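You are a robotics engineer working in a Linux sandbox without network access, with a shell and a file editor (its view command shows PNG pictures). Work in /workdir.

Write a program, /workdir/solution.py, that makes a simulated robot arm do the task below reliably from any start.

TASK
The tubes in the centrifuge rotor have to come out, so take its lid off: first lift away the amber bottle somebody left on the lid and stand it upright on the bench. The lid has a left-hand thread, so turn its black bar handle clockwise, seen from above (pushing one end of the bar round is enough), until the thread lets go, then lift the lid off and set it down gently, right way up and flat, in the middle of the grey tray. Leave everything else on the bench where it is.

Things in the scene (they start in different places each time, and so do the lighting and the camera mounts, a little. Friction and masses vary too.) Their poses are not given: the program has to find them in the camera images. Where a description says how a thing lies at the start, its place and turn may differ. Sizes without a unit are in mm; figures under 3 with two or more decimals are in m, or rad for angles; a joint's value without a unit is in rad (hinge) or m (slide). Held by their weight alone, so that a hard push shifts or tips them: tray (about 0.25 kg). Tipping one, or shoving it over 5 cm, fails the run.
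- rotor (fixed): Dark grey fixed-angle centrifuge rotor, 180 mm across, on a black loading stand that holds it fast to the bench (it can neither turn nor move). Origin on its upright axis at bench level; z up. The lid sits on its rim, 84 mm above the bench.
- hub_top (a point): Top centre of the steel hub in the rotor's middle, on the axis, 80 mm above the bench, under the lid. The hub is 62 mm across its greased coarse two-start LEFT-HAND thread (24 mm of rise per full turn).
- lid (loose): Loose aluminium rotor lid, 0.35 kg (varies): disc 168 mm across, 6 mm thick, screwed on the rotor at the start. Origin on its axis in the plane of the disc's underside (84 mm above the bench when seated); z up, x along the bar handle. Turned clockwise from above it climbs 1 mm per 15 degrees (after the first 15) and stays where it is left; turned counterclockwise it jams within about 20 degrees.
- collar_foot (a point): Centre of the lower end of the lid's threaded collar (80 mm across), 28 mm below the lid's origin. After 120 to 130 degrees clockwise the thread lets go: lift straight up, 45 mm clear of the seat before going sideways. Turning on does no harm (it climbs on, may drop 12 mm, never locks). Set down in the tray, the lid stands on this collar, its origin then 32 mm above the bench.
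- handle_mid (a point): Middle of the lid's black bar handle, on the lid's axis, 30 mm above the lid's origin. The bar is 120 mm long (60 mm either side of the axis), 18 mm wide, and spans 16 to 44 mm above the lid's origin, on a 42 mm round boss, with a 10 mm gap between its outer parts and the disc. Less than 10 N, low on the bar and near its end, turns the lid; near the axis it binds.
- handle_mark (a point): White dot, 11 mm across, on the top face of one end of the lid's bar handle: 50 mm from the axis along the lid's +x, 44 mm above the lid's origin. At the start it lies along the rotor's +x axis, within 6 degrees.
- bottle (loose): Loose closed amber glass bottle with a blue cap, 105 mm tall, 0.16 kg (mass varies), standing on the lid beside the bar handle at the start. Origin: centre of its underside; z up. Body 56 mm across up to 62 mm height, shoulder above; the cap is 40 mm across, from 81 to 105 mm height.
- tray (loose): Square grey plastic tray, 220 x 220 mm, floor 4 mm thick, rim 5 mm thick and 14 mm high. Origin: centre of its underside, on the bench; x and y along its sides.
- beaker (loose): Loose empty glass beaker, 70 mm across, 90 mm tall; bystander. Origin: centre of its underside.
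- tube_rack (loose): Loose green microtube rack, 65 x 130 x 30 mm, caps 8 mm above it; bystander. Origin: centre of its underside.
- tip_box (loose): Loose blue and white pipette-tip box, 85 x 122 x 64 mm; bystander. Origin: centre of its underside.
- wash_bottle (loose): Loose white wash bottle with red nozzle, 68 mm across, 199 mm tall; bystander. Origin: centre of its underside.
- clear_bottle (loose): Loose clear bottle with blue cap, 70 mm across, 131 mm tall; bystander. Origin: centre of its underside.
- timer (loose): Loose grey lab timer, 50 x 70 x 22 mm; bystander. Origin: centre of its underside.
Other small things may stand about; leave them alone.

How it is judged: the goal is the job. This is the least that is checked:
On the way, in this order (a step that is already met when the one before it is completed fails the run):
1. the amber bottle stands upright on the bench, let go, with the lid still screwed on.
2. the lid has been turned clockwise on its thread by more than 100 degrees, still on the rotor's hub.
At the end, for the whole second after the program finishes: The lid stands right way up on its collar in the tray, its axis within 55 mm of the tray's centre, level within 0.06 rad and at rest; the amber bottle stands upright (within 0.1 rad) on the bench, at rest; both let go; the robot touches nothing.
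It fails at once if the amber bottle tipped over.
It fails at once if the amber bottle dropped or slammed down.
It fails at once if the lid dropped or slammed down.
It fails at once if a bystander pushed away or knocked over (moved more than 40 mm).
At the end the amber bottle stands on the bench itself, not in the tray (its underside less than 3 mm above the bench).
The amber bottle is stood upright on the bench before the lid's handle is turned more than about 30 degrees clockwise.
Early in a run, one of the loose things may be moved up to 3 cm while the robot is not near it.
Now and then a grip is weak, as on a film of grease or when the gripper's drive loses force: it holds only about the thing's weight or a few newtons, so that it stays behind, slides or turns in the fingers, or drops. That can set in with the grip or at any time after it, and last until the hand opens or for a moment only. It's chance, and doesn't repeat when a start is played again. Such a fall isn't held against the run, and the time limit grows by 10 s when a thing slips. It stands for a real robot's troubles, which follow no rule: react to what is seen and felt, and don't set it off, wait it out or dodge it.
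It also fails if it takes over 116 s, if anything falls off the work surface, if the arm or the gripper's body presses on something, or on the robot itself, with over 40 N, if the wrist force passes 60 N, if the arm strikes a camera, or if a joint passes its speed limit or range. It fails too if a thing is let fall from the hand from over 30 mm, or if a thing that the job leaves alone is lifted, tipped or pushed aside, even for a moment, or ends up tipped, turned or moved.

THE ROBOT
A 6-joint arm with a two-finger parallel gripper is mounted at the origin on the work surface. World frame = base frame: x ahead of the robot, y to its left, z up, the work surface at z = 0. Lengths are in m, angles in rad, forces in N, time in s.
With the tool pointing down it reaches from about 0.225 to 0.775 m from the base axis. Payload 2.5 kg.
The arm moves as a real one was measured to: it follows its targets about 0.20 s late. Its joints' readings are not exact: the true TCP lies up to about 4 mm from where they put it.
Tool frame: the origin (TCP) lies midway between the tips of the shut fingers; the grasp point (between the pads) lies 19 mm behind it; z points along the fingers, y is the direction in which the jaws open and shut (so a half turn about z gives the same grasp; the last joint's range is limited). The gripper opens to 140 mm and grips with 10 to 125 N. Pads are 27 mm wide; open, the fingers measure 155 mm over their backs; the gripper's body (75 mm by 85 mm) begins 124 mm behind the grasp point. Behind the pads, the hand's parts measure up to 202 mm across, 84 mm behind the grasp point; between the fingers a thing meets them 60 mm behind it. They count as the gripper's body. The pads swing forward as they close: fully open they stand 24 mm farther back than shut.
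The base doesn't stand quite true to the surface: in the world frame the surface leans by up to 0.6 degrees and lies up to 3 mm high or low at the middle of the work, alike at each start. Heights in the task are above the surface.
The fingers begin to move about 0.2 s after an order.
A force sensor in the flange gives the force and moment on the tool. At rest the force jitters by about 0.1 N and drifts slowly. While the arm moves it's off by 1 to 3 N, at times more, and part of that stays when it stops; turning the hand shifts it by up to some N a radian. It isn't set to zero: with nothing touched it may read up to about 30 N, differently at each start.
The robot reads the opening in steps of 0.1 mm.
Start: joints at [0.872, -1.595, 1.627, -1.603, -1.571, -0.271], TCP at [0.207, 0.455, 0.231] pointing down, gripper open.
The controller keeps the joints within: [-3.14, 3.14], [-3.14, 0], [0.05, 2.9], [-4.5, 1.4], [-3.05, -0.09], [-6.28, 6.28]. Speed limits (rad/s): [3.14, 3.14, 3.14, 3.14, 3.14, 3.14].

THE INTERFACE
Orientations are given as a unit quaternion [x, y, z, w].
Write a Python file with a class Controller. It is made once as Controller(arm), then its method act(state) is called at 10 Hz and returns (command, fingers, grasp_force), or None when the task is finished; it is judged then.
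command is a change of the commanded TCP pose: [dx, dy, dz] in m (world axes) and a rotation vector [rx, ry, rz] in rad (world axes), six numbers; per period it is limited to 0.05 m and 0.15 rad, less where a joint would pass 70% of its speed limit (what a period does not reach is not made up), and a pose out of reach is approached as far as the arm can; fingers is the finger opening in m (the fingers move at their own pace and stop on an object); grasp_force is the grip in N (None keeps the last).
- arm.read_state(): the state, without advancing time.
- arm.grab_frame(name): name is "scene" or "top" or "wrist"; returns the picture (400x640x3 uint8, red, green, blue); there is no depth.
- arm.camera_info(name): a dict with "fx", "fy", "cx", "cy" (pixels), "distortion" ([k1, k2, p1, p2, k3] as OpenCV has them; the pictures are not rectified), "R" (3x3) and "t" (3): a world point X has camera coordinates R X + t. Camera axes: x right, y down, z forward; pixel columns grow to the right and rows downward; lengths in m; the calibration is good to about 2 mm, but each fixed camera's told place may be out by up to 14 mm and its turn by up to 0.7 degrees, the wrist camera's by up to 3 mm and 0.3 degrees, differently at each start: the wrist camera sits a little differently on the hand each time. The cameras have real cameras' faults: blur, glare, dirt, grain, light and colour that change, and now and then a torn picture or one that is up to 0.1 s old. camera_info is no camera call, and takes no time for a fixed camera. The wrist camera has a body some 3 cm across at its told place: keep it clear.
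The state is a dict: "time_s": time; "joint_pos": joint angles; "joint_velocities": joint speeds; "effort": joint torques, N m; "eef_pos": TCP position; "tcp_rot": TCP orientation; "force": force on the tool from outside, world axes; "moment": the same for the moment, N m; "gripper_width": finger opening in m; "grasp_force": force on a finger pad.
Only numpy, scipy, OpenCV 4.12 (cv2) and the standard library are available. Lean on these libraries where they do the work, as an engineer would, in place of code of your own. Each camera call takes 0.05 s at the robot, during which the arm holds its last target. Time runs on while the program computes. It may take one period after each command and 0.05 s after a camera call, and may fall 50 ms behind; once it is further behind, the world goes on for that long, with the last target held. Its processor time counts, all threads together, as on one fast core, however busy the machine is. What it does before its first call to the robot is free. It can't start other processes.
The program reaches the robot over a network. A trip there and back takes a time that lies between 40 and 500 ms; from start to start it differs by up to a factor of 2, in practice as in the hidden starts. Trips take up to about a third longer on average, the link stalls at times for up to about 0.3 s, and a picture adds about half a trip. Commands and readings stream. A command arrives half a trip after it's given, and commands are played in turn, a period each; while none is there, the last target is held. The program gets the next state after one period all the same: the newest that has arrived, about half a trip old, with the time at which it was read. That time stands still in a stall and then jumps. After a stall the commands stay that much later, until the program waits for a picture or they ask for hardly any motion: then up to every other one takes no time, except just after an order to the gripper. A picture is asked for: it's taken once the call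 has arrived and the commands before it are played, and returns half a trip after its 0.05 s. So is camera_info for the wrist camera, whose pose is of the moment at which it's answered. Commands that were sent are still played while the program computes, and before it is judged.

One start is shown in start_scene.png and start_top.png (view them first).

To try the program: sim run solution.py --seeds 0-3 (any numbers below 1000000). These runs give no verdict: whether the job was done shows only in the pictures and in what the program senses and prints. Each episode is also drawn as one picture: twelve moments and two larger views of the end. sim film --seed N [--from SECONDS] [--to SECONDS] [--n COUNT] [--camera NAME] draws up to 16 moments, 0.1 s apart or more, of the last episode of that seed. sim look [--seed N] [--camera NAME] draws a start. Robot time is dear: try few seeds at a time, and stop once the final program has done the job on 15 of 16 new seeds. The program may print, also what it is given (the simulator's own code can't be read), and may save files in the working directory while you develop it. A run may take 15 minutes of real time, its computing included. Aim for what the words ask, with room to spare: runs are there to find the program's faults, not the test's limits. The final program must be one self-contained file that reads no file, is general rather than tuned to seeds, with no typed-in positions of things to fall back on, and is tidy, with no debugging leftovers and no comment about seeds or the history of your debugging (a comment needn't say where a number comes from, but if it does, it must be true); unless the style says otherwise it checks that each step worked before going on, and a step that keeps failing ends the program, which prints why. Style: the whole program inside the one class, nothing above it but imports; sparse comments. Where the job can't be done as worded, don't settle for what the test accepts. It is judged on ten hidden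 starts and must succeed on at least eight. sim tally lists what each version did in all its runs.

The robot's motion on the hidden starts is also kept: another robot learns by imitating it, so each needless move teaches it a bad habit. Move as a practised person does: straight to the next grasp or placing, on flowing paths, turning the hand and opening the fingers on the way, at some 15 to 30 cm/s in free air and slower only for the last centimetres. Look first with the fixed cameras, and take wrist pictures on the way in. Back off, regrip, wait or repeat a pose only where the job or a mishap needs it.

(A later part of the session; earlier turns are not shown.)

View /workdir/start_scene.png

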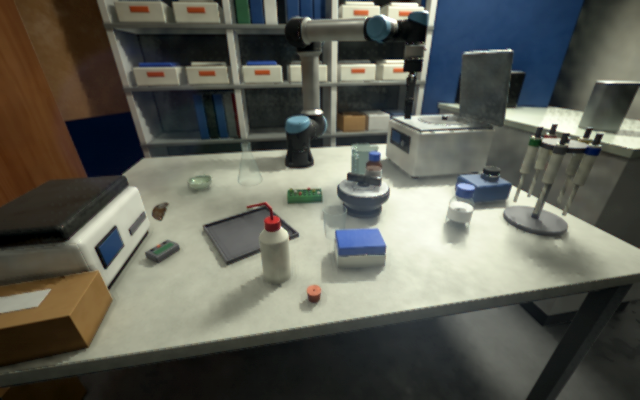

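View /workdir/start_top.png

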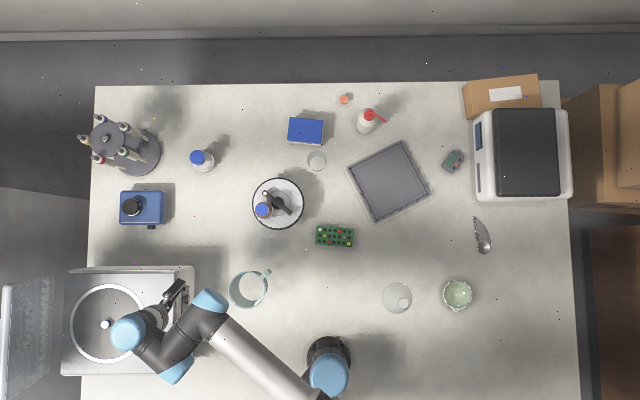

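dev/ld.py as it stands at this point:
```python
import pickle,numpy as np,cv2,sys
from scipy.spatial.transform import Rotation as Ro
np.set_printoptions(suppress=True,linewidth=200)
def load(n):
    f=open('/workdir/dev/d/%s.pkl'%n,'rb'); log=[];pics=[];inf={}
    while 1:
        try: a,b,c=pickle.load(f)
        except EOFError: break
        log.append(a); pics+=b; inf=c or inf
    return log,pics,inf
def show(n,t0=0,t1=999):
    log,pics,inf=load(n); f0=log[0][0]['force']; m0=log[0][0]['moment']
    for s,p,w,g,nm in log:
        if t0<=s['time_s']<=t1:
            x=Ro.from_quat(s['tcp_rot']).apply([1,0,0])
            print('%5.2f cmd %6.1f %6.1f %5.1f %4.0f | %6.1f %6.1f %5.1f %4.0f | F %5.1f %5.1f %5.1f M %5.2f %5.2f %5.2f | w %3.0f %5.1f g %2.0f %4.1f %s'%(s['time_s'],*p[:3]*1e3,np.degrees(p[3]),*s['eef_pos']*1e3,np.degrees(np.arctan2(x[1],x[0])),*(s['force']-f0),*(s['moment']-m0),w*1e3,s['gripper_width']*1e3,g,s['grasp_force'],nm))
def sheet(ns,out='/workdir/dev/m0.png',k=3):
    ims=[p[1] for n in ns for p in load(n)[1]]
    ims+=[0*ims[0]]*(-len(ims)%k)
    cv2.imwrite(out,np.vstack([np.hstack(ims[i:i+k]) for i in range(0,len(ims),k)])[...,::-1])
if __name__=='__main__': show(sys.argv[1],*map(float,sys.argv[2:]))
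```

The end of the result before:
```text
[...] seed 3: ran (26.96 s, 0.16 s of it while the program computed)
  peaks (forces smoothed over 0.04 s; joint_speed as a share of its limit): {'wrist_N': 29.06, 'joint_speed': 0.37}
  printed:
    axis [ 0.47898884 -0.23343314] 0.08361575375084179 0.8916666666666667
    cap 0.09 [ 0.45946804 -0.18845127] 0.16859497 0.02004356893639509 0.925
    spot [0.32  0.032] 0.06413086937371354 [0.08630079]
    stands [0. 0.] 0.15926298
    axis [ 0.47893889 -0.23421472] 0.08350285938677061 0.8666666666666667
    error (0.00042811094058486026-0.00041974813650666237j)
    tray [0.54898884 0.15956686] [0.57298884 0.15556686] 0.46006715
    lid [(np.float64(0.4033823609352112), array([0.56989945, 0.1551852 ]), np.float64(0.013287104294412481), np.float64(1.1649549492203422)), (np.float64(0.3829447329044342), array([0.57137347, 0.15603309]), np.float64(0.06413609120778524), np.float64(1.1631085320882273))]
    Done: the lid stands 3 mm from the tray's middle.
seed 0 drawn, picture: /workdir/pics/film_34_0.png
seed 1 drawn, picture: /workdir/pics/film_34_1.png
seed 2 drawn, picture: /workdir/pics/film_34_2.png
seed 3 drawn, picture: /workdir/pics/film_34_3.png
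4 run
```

```bash
cd /workdir; python3 dev/ld.py b2 5.5 9.5; echo; python3 dev/ld.py b1 8.5 11;  echo; python3 dev/ld.py b1 23.5 27.5; python3 -c "
import sys; sys.path.insert(0,'dev')
from ld import *
sheet(['b1','b3'],k=3)"
```

View /workdir/dev/m0.png

```text
 5.52 cmd  442.5 -284.7 173.0  -12 |  455.8 -281.5 237.3  -12 | F  -2.5  -0.9   1.1 M  0.09 -0.21  0.02 | w  90  90.0 g 15  0.0 clear_bottle/move_bottle/glide
 5.62 cmd  442.5 -284.7 171.0  -12 |  451.4 -282.8 225.5  -12 | F  -1.5  -0.9   1.1 M  0.10 -0.19  0.02 | w  90  90.0 g 15  0.0 clear_bottle/move_bottle/glide
 5.75 cmd  442.5 -284.7 171.0  -12 |  446.5 -284.1 208.2  -12 | F  -1.4  -1.7  -0.1 M  0.08 -0.16  0.02 | w   0  90.0 g 12  0.0 clear_bottle/move_bottle/grasp
 5.83 cmd  442.5 -284.7 171.0  -12 |  444.5 -284.5 197.0  -12 | F  -1.4  -0.7   0.2 M  0.08 -0.16  0.03 | w   0  90.0 g 12  0.0 clear_bottle/move_bottle/grasp
 5.95 cmd  442.5 -284.7 171.0  -12 |  443.1 -284.7 184.2  -12 | F  -1.8  -0.9  -0.9 M  0.09 -0.18  0.02 | w   0  90.0 g 12  0.0 clear_bottle/move_bottle/grasp
 6.05 cmd  442.5 -284.7 171.0  -12 |  442.7 -284.7 177.1  -12 | F  -2.5  -0.6   0.3 M  0.09 -0.18  0.02 | w   0  90.0 g 12  0.0 clear_bottle/move_bottle/grasp
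 6.15 cmd  442.5 -284.7 171.0  -12 |  442.6 -284.7 173.5  -12 | F  -1.3  -0.4  -0.1 M  0.09 -0.19  0.03 | w   0  90.0 g 12  0.0 clear_bottle/move_bottle/grasp
 6.24 cmd  442.5 -284.7 171.0  -12 |  442.5 -284.7 172.0  -12 | F  -1.1  -1.2  -0.2 M  0.08 -0.19  0.03 | w   0  80.1 g 12  0.0 clear_bottle/move_bottle/grasp
 6.35 cmd  442.5 -284.7 171.0  -12 |  442.5 -284.7 171.3  -12 | F  -0.9  -1.2  -0.0 M  0.09 -0.19  0.04 | w   0  53.1 g 12  0.0 clear_bottle/move_bottle/grasp
 6.44 cmd  442.5 -284.7 173.3  -12 |  442.5 -284.8 171.2  -12 | F  -1.0  -1.2   1.7 M  0.02 -0.16  0.03 | w   0  39.0 g 12 15.1 clear_bottle/move_bottle/carry
 6.53 cmd  442.5 -284.7 180.3  -12 |  442.5 -284.8 171.2  -12 | F  -1.0  -1.3   2.2 M  0.08 -0.12  0.02 | w   0  39.0 g 12 15.1 clear_bottle/move_bottle/carry
 6.65 cmd  442.5 -284.7 191.9  -12 |  442.5 -284.8 171.2  -12 | F  -1.1  -1.6   1.3 M  0.04 -0.20  0.03 | w   0  39.0 g 12 15.0 clear_bottle/move_bottle/carry
 6.75 cmd  442.5 -284.7 208.1  -12 |  442.5 -284.8 171.1  -12 | F  -0.9  -1.4   0.7 M  0.03 -0.22  0.03 | w   0  39.3 g 12  8.8 clear_bottle/move_bottle/carry
 6.82 cmd  446.7 -283.5 222.5  -12 |  442.4 -284.7 171.2  -12 | F  -0.6  -0.9  -0.8 M  0.10 -0.19  0.03 | w   0  39.3 g 12  8.3 clear_bottle/move_bottle/carry
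 6.95 cmd  457.4 -280.3 229.9  -12 |  442.4 -284.6 174.1  -12 | F  -1.3  -0.8  -1.2 M  0.07 -0.18  0.02 | w   0  39.3 g 12  7.7 clear_bottle/move_bottle/carry
 7.05 cmd  474.4 -275.3 231.0  -12 |  442.4 -284.7 180.2  -12 | F  -1.6  -0.7  -1.3 M  0.09 -0.19  0.02 | w   0  39.3 g 12  6.2 clear_bottle/move_bottle/carry
 7.13 cmd  495.9 -268.9 231.0  -12 |  442.5 -284.7 188.6  -12 | F  -0.3  -0.6  -0.9 M  0.12 -0.19  0.02 | w   0  39.0 g 12  5.1 clear_bottle/move_bottle/carry
 7.25 cmd  495.9 -268.9 233.4  -12 |  443.7 -284.6 203.9  -12 | F  -2.8  -1.6   0.4 M  0.07 -0.13  0.02 | w  90   1.3 g 12  0.0 clear_bottle/look/glide
 7.35 cmd  495.9 -268.9 240.5  -12 |  448.1 -283.5 216.4  -12 | F  -3.3  -0.3  -0.1 M  0.07 -0.09  0.02 | w  90   0.0 g 12  0.0 clear_bottle/look/glide
 7.42 cmd  491.4 -270.3 247.0  -12 |  454.7 -281.6 223.1  -12 | F  -2.8  -2.6   0.0 M  0.08 -0.09  0.03 | w  90   0.0 g 12  0.0 clear_bottle/look/glide
 7.55 cmd  479.5 -273.8 249.7  -12 |  472.1 -276.6 228.8  -12 | F  -1.4  -1.5   0.8 M  0.10 -0.22  0.01 | w  90   0.0 g 12  0.0 clear_bottle/look/glide
 7.64 cmd  464.3 -278.4 250.0  -12 |  484.6 -272.7 230.6  -12 | F  -0.5  -1.0  -0.0 M  0.14 -0.34  0.01 | w  90   0.0 g 12  0.0 clear_bottle/look/glide
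 7.74 cmd  452.9 -281.8 250.0  -12 |  491.4 -270.3 233.5  -12 | F  -0.9  -1.0  -1.0 M  0.12 -0.28  0.03 | w  90   9.9 g 12  0.0 clear_bottle/look/glide
 7.83 cmd  446.0 -283.9 250.0  -12 |  493.3 -269.7 238.1  -12 | F  -1.3  -2.0  -0.5 M  0.12 -0.26  0.02 | w  90  32.8 g 12  0.0 clear_bottle/look/glide
 7.95 cmd  443.7 -284.6 250.0  -12 |  490.0 -270.8 244.1  -12 | F  -1.5  -1.3   0.3 M  0.13 -0.28  0.03 | w  90  61.9 g 12  0.0 clear_bottle/look/glide
 8.04 cmd  443.7 -284.6 250.0  -12 |  482.2 -273.2 247.2  -12 | F  -0.8   0.4   0.4 M  0.12 -0.26  0.03 | w  90  84.8 g 12  0.0 clear_bottle/look/hold
 8.15 cmd  443.7 -284.6 250.0  -12 |  469.6 -277.1 249.1  -12 | F  -1.2  -2.0   0.4 M  0.09 -0.18  0.02 | w  90  90.0 g 12  0.0 clear_bottle/look/hold
 8.25 cmd  443.7 -284.6 250.0  -12 |  458.7 -280.3 249.8  -12 | F  -1.8  -0.5   0.0 M  0.07 -0.13  0.02 | w  90  90.0 g 12  0.0 clear_bottle/look/hold
 8.34 cmd  443.6 -284.6 247.5  -12 |  451.4 -282.5 250.0  -12 | F  -1.8  -1.0   0.0 M  0.07 -0.12  0.03 | w  90  90.0 g 12  0.0 clear_bottle/move_bottle/glide
 8.87 cmd  443.2 -284.8 240.1  -12 |  443.8 -284.6 250.0  -12 | F  -0.9  -1.4  -0.1 M  0.10 -0.18  0.04 | w  90  90.0 g 12  0.0 clear_bottle/move_bottle/glide
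 8.97 cmd  442.5 -285.1 227.8  -12 |  443.7 -284.6 250.0  -12 | F  -0.8  -1.6  -0.2 M  0.11 -0.18  0.03 | w  90  90.0 g 12  0.0 clear_bottle/move_bottle/glide
 9.07 cmd  441.8 -285.4 210.5  -12 |  443.7 -284.6 250.0  -12 | F  -0.9  -1.7  -0.3 M  0.11 -0.18  0.03 | w  90  90.0 g 12  0.0 clear_bottle/move_bottle/glide
 9.16 cmd  441.4 -285.6 193.2  -12 |  443.7 -284.6 249.4  -12 | F  -0.9  -2.1  -0.4 M  0.10 -0.18  0.04 | w  90  90.0 g 12  0.0 clear_bottle/move_bottle/glide
 9.27 cmd  441.4 -285.6 180.9  -12 |  443.6 -284.7 246.3  -12 | F  -1.0  -1.5  -0.2 M  0.10 -0.19  0.04 | w  90  90.0 g 12  0.0 clear_bottle/move_bottle/glide
 9.37 cmd  441.4 -285.6 173.5  -12 |  443.3 -285.0 239.9  -12 | F  -1.6  -0.4   1.1 M  0.09 -0.18  0.02 | w  90  90.0 g 12  0.0 clear_bottle/move_bottle/glide
 9.45 cmd  441.4 -285.6 171.0  -12 |  443.0 -285.3 231.2  -12 | F  -1.2  -1.2   1.3 M  0.09 -0.19  0.02 | w  90  90.0 g 12  0.0 clear_bottle/move_bottle/glide

 8.53 cmd  440.0 -420.0 146.4   50 |  477.8 -395.5 230.6   50 | F  -2.1  -0.1  -2.0 M -0.03  0.10 -0.02 | w   0  38.9 g 12 15.4 clear_bottle/move_bottle/carry
 8.60 cmd  440.0 -420.0 127.3   50 |  467.0 -402.7 229.9   50 | F  -1.8   1.3  -2.2 M -0.04  0.11 -0.01 | w   0  38.9 g 12 15.4 clear_bottle/move_bottle/carry
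 8.70 cmd  440.0 -420.0 112.8   50 |  454.2 -411.1 225.6   50 | F  -1.2  -0.7  -1.8 M -0.06  0.13 -0.01 | w   0  38.9 g 12 15.4 clear_bottle/move_bottle/carry
 8.83 cmd  440.0 -420.0 102.9   50 |  444.7 -417.5 211.6   50 | F  -1.1  -1.1  -0.7 M -0.04  0.12 -0.02 | w   0  38.9 g 12 15.4 clear_bottle/move_bottle/carry
 8.94 cmd  440.0 -420.0  96.5   50 |  441.9 -419.5 193.0   50 | F  -1.9  -0.1  -2.5 M -0.00  0.07 -0.01 | w   0  38.9 g 12 15.4 clear_bottle/move_bottle/carry
 9.04 cmd  440.0 -420.0  92.3   50 |  440.9 -420.2 171.9   50 | F  -0.1  -0.7  -2.7 M  0.00  0.04 -0.02 | w   0  38.9 g 12 15.4 clear_bottle/move_bottle/carry
 9.14 cmd  440.0 -420.0  89.6   50 |  440.5 -420.3 150.7   50 | F  -0.8   0.3  -1.4 M  0.02  0.01 -0.01 | w   0  38.9 g 12 15.4 clear_bottle/move_bottle/carry
 9.22 cmd  440.0 -420.0  87.9   50 |  440.3 -420.3 136.4   50 | F  -0.4   0.1  -1.5 M  0.01  0.02 -0.02 | w   0  38.9 g 12 15.4 clear_bottle/move_bottle/carry
 9.33 cmd  440.0 -420.0  86.8   50 |  440.1 -420.1 118.4   50 | F  -0.8  -0.3  -2.0 M  0.02  0.01 -0.01 | w   0  38.9 g 12 15.4 clear_bottle/move_bottle/carry
 9.41 cmd  440.0 -420.0  86.0   50 |  440.0 -420.0 109.7   50 | F  -0.9   0.5  -3.3 M  0.02  0.02 -0.01 | w   0  38.9 g 12 15.4 clear_bottle/move_bottle/carry
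 9.54 cmd  440.0 -420.0  85.4   50 |  439.9 -419.9  99.0   50 | F  -0.8   0.6  -1.9 M  0.03  0.02 -0.01 | w   0  38.9 g 12 15.4 clear_bottle/move_bottle/carry
 9.62 cmd  440.0 -420.0  84.8   50 |  439.9 -419.9  94.7   50 | F  -0.7  -0.4  -1.1 M  0.03  0.01 -0.02 | w   0  38.9 g 12 15.4 clear_bottle/move_bottle/carry
 9.74 cmd  440.0 -420.0  84.2   50 |  439.9 -419.9  90.7   50 | F  -0.5  -0.0  -1.0 M  0.04  0.01 -0.01 | w   0  38.9 g 12 15.4 clear_bottle/move_bottle/carry
 9.82 cmd  440.0 -420.0  83.6   50 |  439.9 -419.9  88.8   50 | F  -1.0  -0.1  -1.4 M  0.03  0.01 -0.02 | w   0  38.9 g 12 15.4 clear_bottle/move_bottle/carry
 9.92 cmd  440.0 -420.0  83.0   50 |  439.9 -419.9  87.4   50 | F  -1.5  -0.2  -2.1 M  0.02  0.03 -0.01 | w   0  38.9 g 12 15.4 clear_bottle/move_bottle/carry
10.03 cmd  440.0 -420.0  82.4   50 |  439.9 -419.9  86.2   50 | F  -1.0  -0.4  -2.1 M  0.02  0.03 -0.02 | w   0  38.9 g 12 15.4 clear_bottle/move_bottle/carry
10.13 cmd  440.0 -420.0  81.8   50 |  439.9 -419.9  85.4   50 | F  -0.9  -0.4  -1.6 M  0.03  0.02 -0.02 | w   0  38.9 g 12 15.4 clear_bottle/move_bottle/carry
10.24 cmd  440.0 -420.0  81.2   50 |  439.9 -419.9  84.7   50 | F  -0.5  -0.4  -1.6 M  0.02  0.02 -0.02 | w   0  38.9 g 12 15.4 clear_bottle/move_bottle/carry
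10.30 cmd  440.0 -420.0  80.6   50 |  439.9 -419.9  84.3   50 | F  -0.3  -0.6  -1.9 M  0.02  0.02 -0.02 | w   0  38.9 g 12 15.4 clear_bottle/move_bottle/carry
10.43 cmd  440.0 -420.0  80.0   50 |  439.9 -419.9  83.5   50 | F  -0.4  -0.3  -1.2 M  0.03  0.01 -0.02 | w   0  38.9 g 12 15.4 clear_bottle/move_bottle/carry
10.53 cmd  440.0 -420.0  79.4   50 |  439.9 -419.9  83.0   50 | F  -0.7  -0.2  -1.6 M  0.03  0.01 -0.02 | w   0  38.9 g 12 15.4 clear_bottle/move_bottle/carry
10.63 cmd  440.0 -420.0  78.8   50 |  439.9 -419.9  82.3   50 | F  -0.2  -0.1  -2.1 M  0.02  0.01 -0.02 | w   0  38.9 g 12 15.4 clear_bottle/move_bottle/carry
10.72 cmd  440.0 -420.0  78.2   50 |  439.9 -419.9  81.8   50 | F  -0.4  -0.4  -2.1 M  0.02  0.01 -0.02 | w   0  38.9 g 12 15.4 clear_bottle/move_bottle/carry
10.84 cmd  440.0 -420.0  77.6   50 |  439.9 -419.9  81.1   50 | F  -0.3  -0.1  -1.7 M  0.03  0.01 -0.02 | w   0  38.9 g 12 15.4 clear_bottle/move_bottle/carry
10.94 cmd  440.0 -420.0  77.0   50 |  440.0 -420.0  80.6   50 | F  -0.5   0.2   2.5 M  0.18  0.22 -0.01 | w   0  38.9 g 12 15.7 clear_bottle/move_bottle/carry

23.59 cmd  488.9  138.3 105.5   16 |  465.4  145.0 158.6   16 | F  -3.0   0.3  -2.6 M  0.05  0.03 -0.03 | w   0  17.2 g 15 14.8 remove_lid/move_lid/carry
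23.69 cmd  492.7  137.3  90.5   16 |  465.9  144.8 157.6   16 | F  -2.6   0.1  -3.0 M  0.05  0.06 -0.04 | w   0  17.2 g 15 14.8 remove_lid/move_lid/carry
23.79 cmd  493.6  137.0  79.9   16 |  467.6  144.4 154.1   16 | F  -2.9  -0.7  -2.5 M  0.06  0.09 -0.03 | w   0  17.2 g 15 14.8 remove_lid/move_lid/carry
23.89 cmd  493.6  137.0  73.0   16 |  470.9  143.5 147.0   16 | F  -3.0  -0.1  -2.9 M  0.06  0.10 -0.04 | w   0  17.2 g 15 14.8 remove_lid/move_lid/carry
23.99 cmd  493.6  137.0  68.6   16 |  476.1  142.1 135.9   16 | F  -2.4   1.8  -2.7 M  0.05  0.08 -0.03 | w   0  17.2 g 15 14.8 remove_lid/move_lid/carry
24.09 cmd  493.6  137.0  65.7   16 |  482.4  140.3 121.2   16 | F  -3.4   0.1  -3.5 M  0.03 -0.00 -0.04 | w   0  17.2 g 15 14.8 remove_lid/move_lid/carry
24.16 cmd  493.6  137.0  63.9   16 |  486.2  139.2 110.7   16 | F  -3.3  -0.1  -2.5 M  0.02 -0.07 -0.03 | w   0  17.2 g 15 14.8 remove_lid/move_lid/carry
24.27 cmd  493.6  137.0  62.7   16 |  490.6  137.8  94.1   16 | F  -1.7  -0.7  -3.0 M  0.02 -0.05 -0.04 | w   0  17.2 g 15 14.8 remove_lid/move_lid/carry
24.38 cmd  493.6  137.0  62.0   16 |  492.3  137.3  82.5   16 | F  -2.9  -0.2  -4.8 M  0.03 -0.00 -0.02 | w   0  17.2 g 15 14.8 remove_lid/move_lid/carry
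24.48 cmd  493.6  137.0  61.4   16 |  492.9  137.1  75.0   16 | F  -1.8  -0.1  -4.3 M  0.04  0.02 -0.03 | w   0  17.2 g 15 14.8 remove_lid/move_lid/carry
24.57 cmd  493.6  137.0  60.8   16 |  493.1  137.0  70.2   16 | F  -2.7  -0.6  -4.1 M  0.04  0.02 -0.03 | w   0  17.2 g 15 14.8 remove_lid/move_lid/carry
24.69 cmd  493.6  137.0  60.2   16 |  493.2  137.0  66.3   16 | F  -2.7   0.3  -3.9 M  0.04  0.02 -0.03 | w   0  17.2 g 15 14.8 remove_lid/move_lid/carry
24.78 cmd  493.6  137.0  59.6   16 |  493.3  137.0  64.4   16 | F  -2.7   0.3  -4.0 M  0.04  0.03 -0.04 | w   0  17.2 g 15 14.8 remove_lid/move_lid/carry
24.89 cmd  493.6  137.0  59.0   16 |  493.3  137.0  62.9   16 | F  -2.7  -0.6  -3.4 M  0.03  0.02 -0.05 | w   0  17.2 g 15 14.8 remove_lid/move_lid/carry
24.98 cmd  493.6  137.0  58.4   16 |  493.3  137.0  62.0   16 | F  -2.5  -0.5  -3.8 M  0.04  0.03 -0.05 | w   0  17.2 g 15 14.8 remove_lid/move_lid/carry
25.08 cmd  493.6  137.0  57.8   16 |  493.3  137.0  61.3   16 | F  -2.0  -0.0  -3.3 M  0.04  0.02 -0.03 | w   0  17.2 g 15 14.8 remove_lid/move_lid/carry
25.18 cmd  493.6  137.0  57.2   16 |  493.3  137.0  60.6   16 | F  -2.4  -0.1  -3.2 M  0.04  0.01 -0.04 | w   0  17.2 g 15 14.8 remove_lid/move_lid/carry
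25.29 cmd  493.6  137.0  56.6   16 |  493.3  137.0  59.9   16 | F  -2.3   0.1  -3.0 M  0.03  0.02 -0.03 | w   0  17.2 g 15 14.8 remove_lid/move_lid/carry
25.38 cmd  493.6  137.0  56.0   16 |  493.3  137.0  59.4   16 | F  -2.7  -0.0  -3.5 M  0.04  0.03 -0.03 | w   0  17.2 g 15 14.8 remove_lid/move_lid/carry
25.49 cmd  493.6  137.0  55.4   16 |  493.3  137.0  58.7   16 | F  -2.6  -0.2  -3.7 M  0.04  0.02 -0.03 | w   0  17.2 g 15 14.8 remove_lid/move_lid/carry
25.59 cmd  493.6  137.0  54.8   16 |  493.3  137.0  58.1   16 | F  -2.7   0.1  -3.5 M  0.04  0.02 -0.02 | w   0  17.2 g 15 14.8 remove_lid/move_lid/carry
25.69 cmd  493.6  137.0  54.2   16 |  493.3  137.0  57.5   16 | F  -2.2   0.1  -3.7 M  0.03  0.03 -0.03 | w   0  17.2 g 15 14.8 remove_lid/move_lid/carry
25.75 cmd  493.6  137.0  56.7   16 |  493.4  137.0  57.3   16 | F  -3.5   0.2   2.7 M  0.02  0.54 -0.04 | w   0  17.2 g 15 15.4 remove_lid/move_lid/carry
25.89 cmd  493.6  137.0  56.7   16 |  493.9  137.0  57.2   16 | F  -6.4   0.1  14.3 M -0.05  1.50 -0.03 | w  60  17.2 g 15 16.5 remove_lid/move_lid/carry/hold
25.98 cmd  493.6  137.0  56.7   16 |  494.2  137.0  57.1   16 | F  -8.3  -0.2  22.0 M -0.07  2.14 -0.04 | w  60  17.2 g 15 17.2 remove_lid/move_lid/carry/hold
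26.08 cmd  493.6  137.0  56.7   16 |  494.5  137.0  57.0   16 | F  -9.2  -0.8  28.2 M -0.05  2.43 -0.05 | w  60  17.2 g 15 17.8 remove_lid/move_lid/carry/hold
26.19 cmd  493.6  137.0  58.8   16 |  494.9  137.0  56.9   16 | F -10.7  -0.7  31.9 M -0.06  2.67 -0.05 | w  60  17.2 g 15 18.2 remove_lid/look/glide
26.29 cmd  493.6  137.0  64.9   16 |  494.8  137.0  57.0   16 | F  -2.8  -0.0  14.4 M  0.12  0.12 -0.05 | w  60  17.2 g 15 16.6 remove_lid/look/glide
26.38 cmd  493.6  137.0  75.2   16 |  494.7  137.0  57.1   16 | F  -0.4   0.1   6.9 M  0.14 -0.70 -0.04 | w  60  17.2 g 15 15.9 remove_lid/look/glide
26.49 cmd  493.6  137.0  89.6   16 |  493.7  137.0  56.6   16 | F  -2.9  -0.4  -0.6 M  0.04  0.06 -0.04 | w  60  35.4 g 15  0.0 remove_lid/look/glide
26.58 cmd  493.6  137.0 107.1   16 |  493.6  137.0  56.6   16 | F  -2.7  -0.4  -0.2 M  0.03  0.04 -0.04 | w  60  57.9 g 15  0.0 remove_lid/look/glide
26.68 cmd  493.6  137.0 121.5   16 |  493.5  137.0  57.3   16 | F  -2.9  -0.8  -0.2 M  0.03  0.04 -0.04 | w  60  60.0 g 15  0.0 remove_lid/look/glide
26.79 cmd  493.6  137.0 131.8   16 |  493.5  137.0  60.5   16 | F  -3.2  -0.4  -0.4 M  0.03  0.04 -0.03 | w  60  60.0 g 15  0.0 remove_lid/look/glide
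26.80 cmd  493.6  137.0 137.9   16 |  493.5  137.0  60.9   16 | F  -3.3  -1.1  -0.2 M  0.04  0.03 -0.05 | w  60  60.0 g 15  0.0 remove_lid/look/glide
26.99 cmd  493.6  137.0 140.0   16 |  493.6  137.0  76.9   16 | F  -2.4   0.5  -0.4 M  0.04  0.04 -0.03 | w  60  60.0 g 15  0.0 remove_lid/look/glide
27.09 cmd  493.6  137.0 140.0   16 |  493.9  137.0  90.4   16 | F  -3.1  -0.1   0.5 M  0.04  0.03 -0.03 | w  60  60.0 g 15  0.0 remove_lid/look/hold
27.18 cmd  493.6  137.0 140.0   16 |  494.0  137.0 100.1   16 | F  -3.5  -0.4  -0.5 M  0.04  0.05 -0.04 | w  60  60.0 g 15  0.0 remove_lid/look/hold
27.28 cmd  493.6  137.0 140.0   16 |  493.8  137.0 110.1   16 | F  -3.6  -0.5  -0.6 M  0.03  0.06 -0.03 | w  60  60.0 g 15  0.0 remove_lid/look/hold
27.35 cmd  493.3  137.1 138.0   16 |  493.8  137.0 117.4   16 | F  -3.3  -0.3   0.4 M  0.04  0.03 -0.02 | w  50  60.0 g 15  0.0 remove_lid/glide
```

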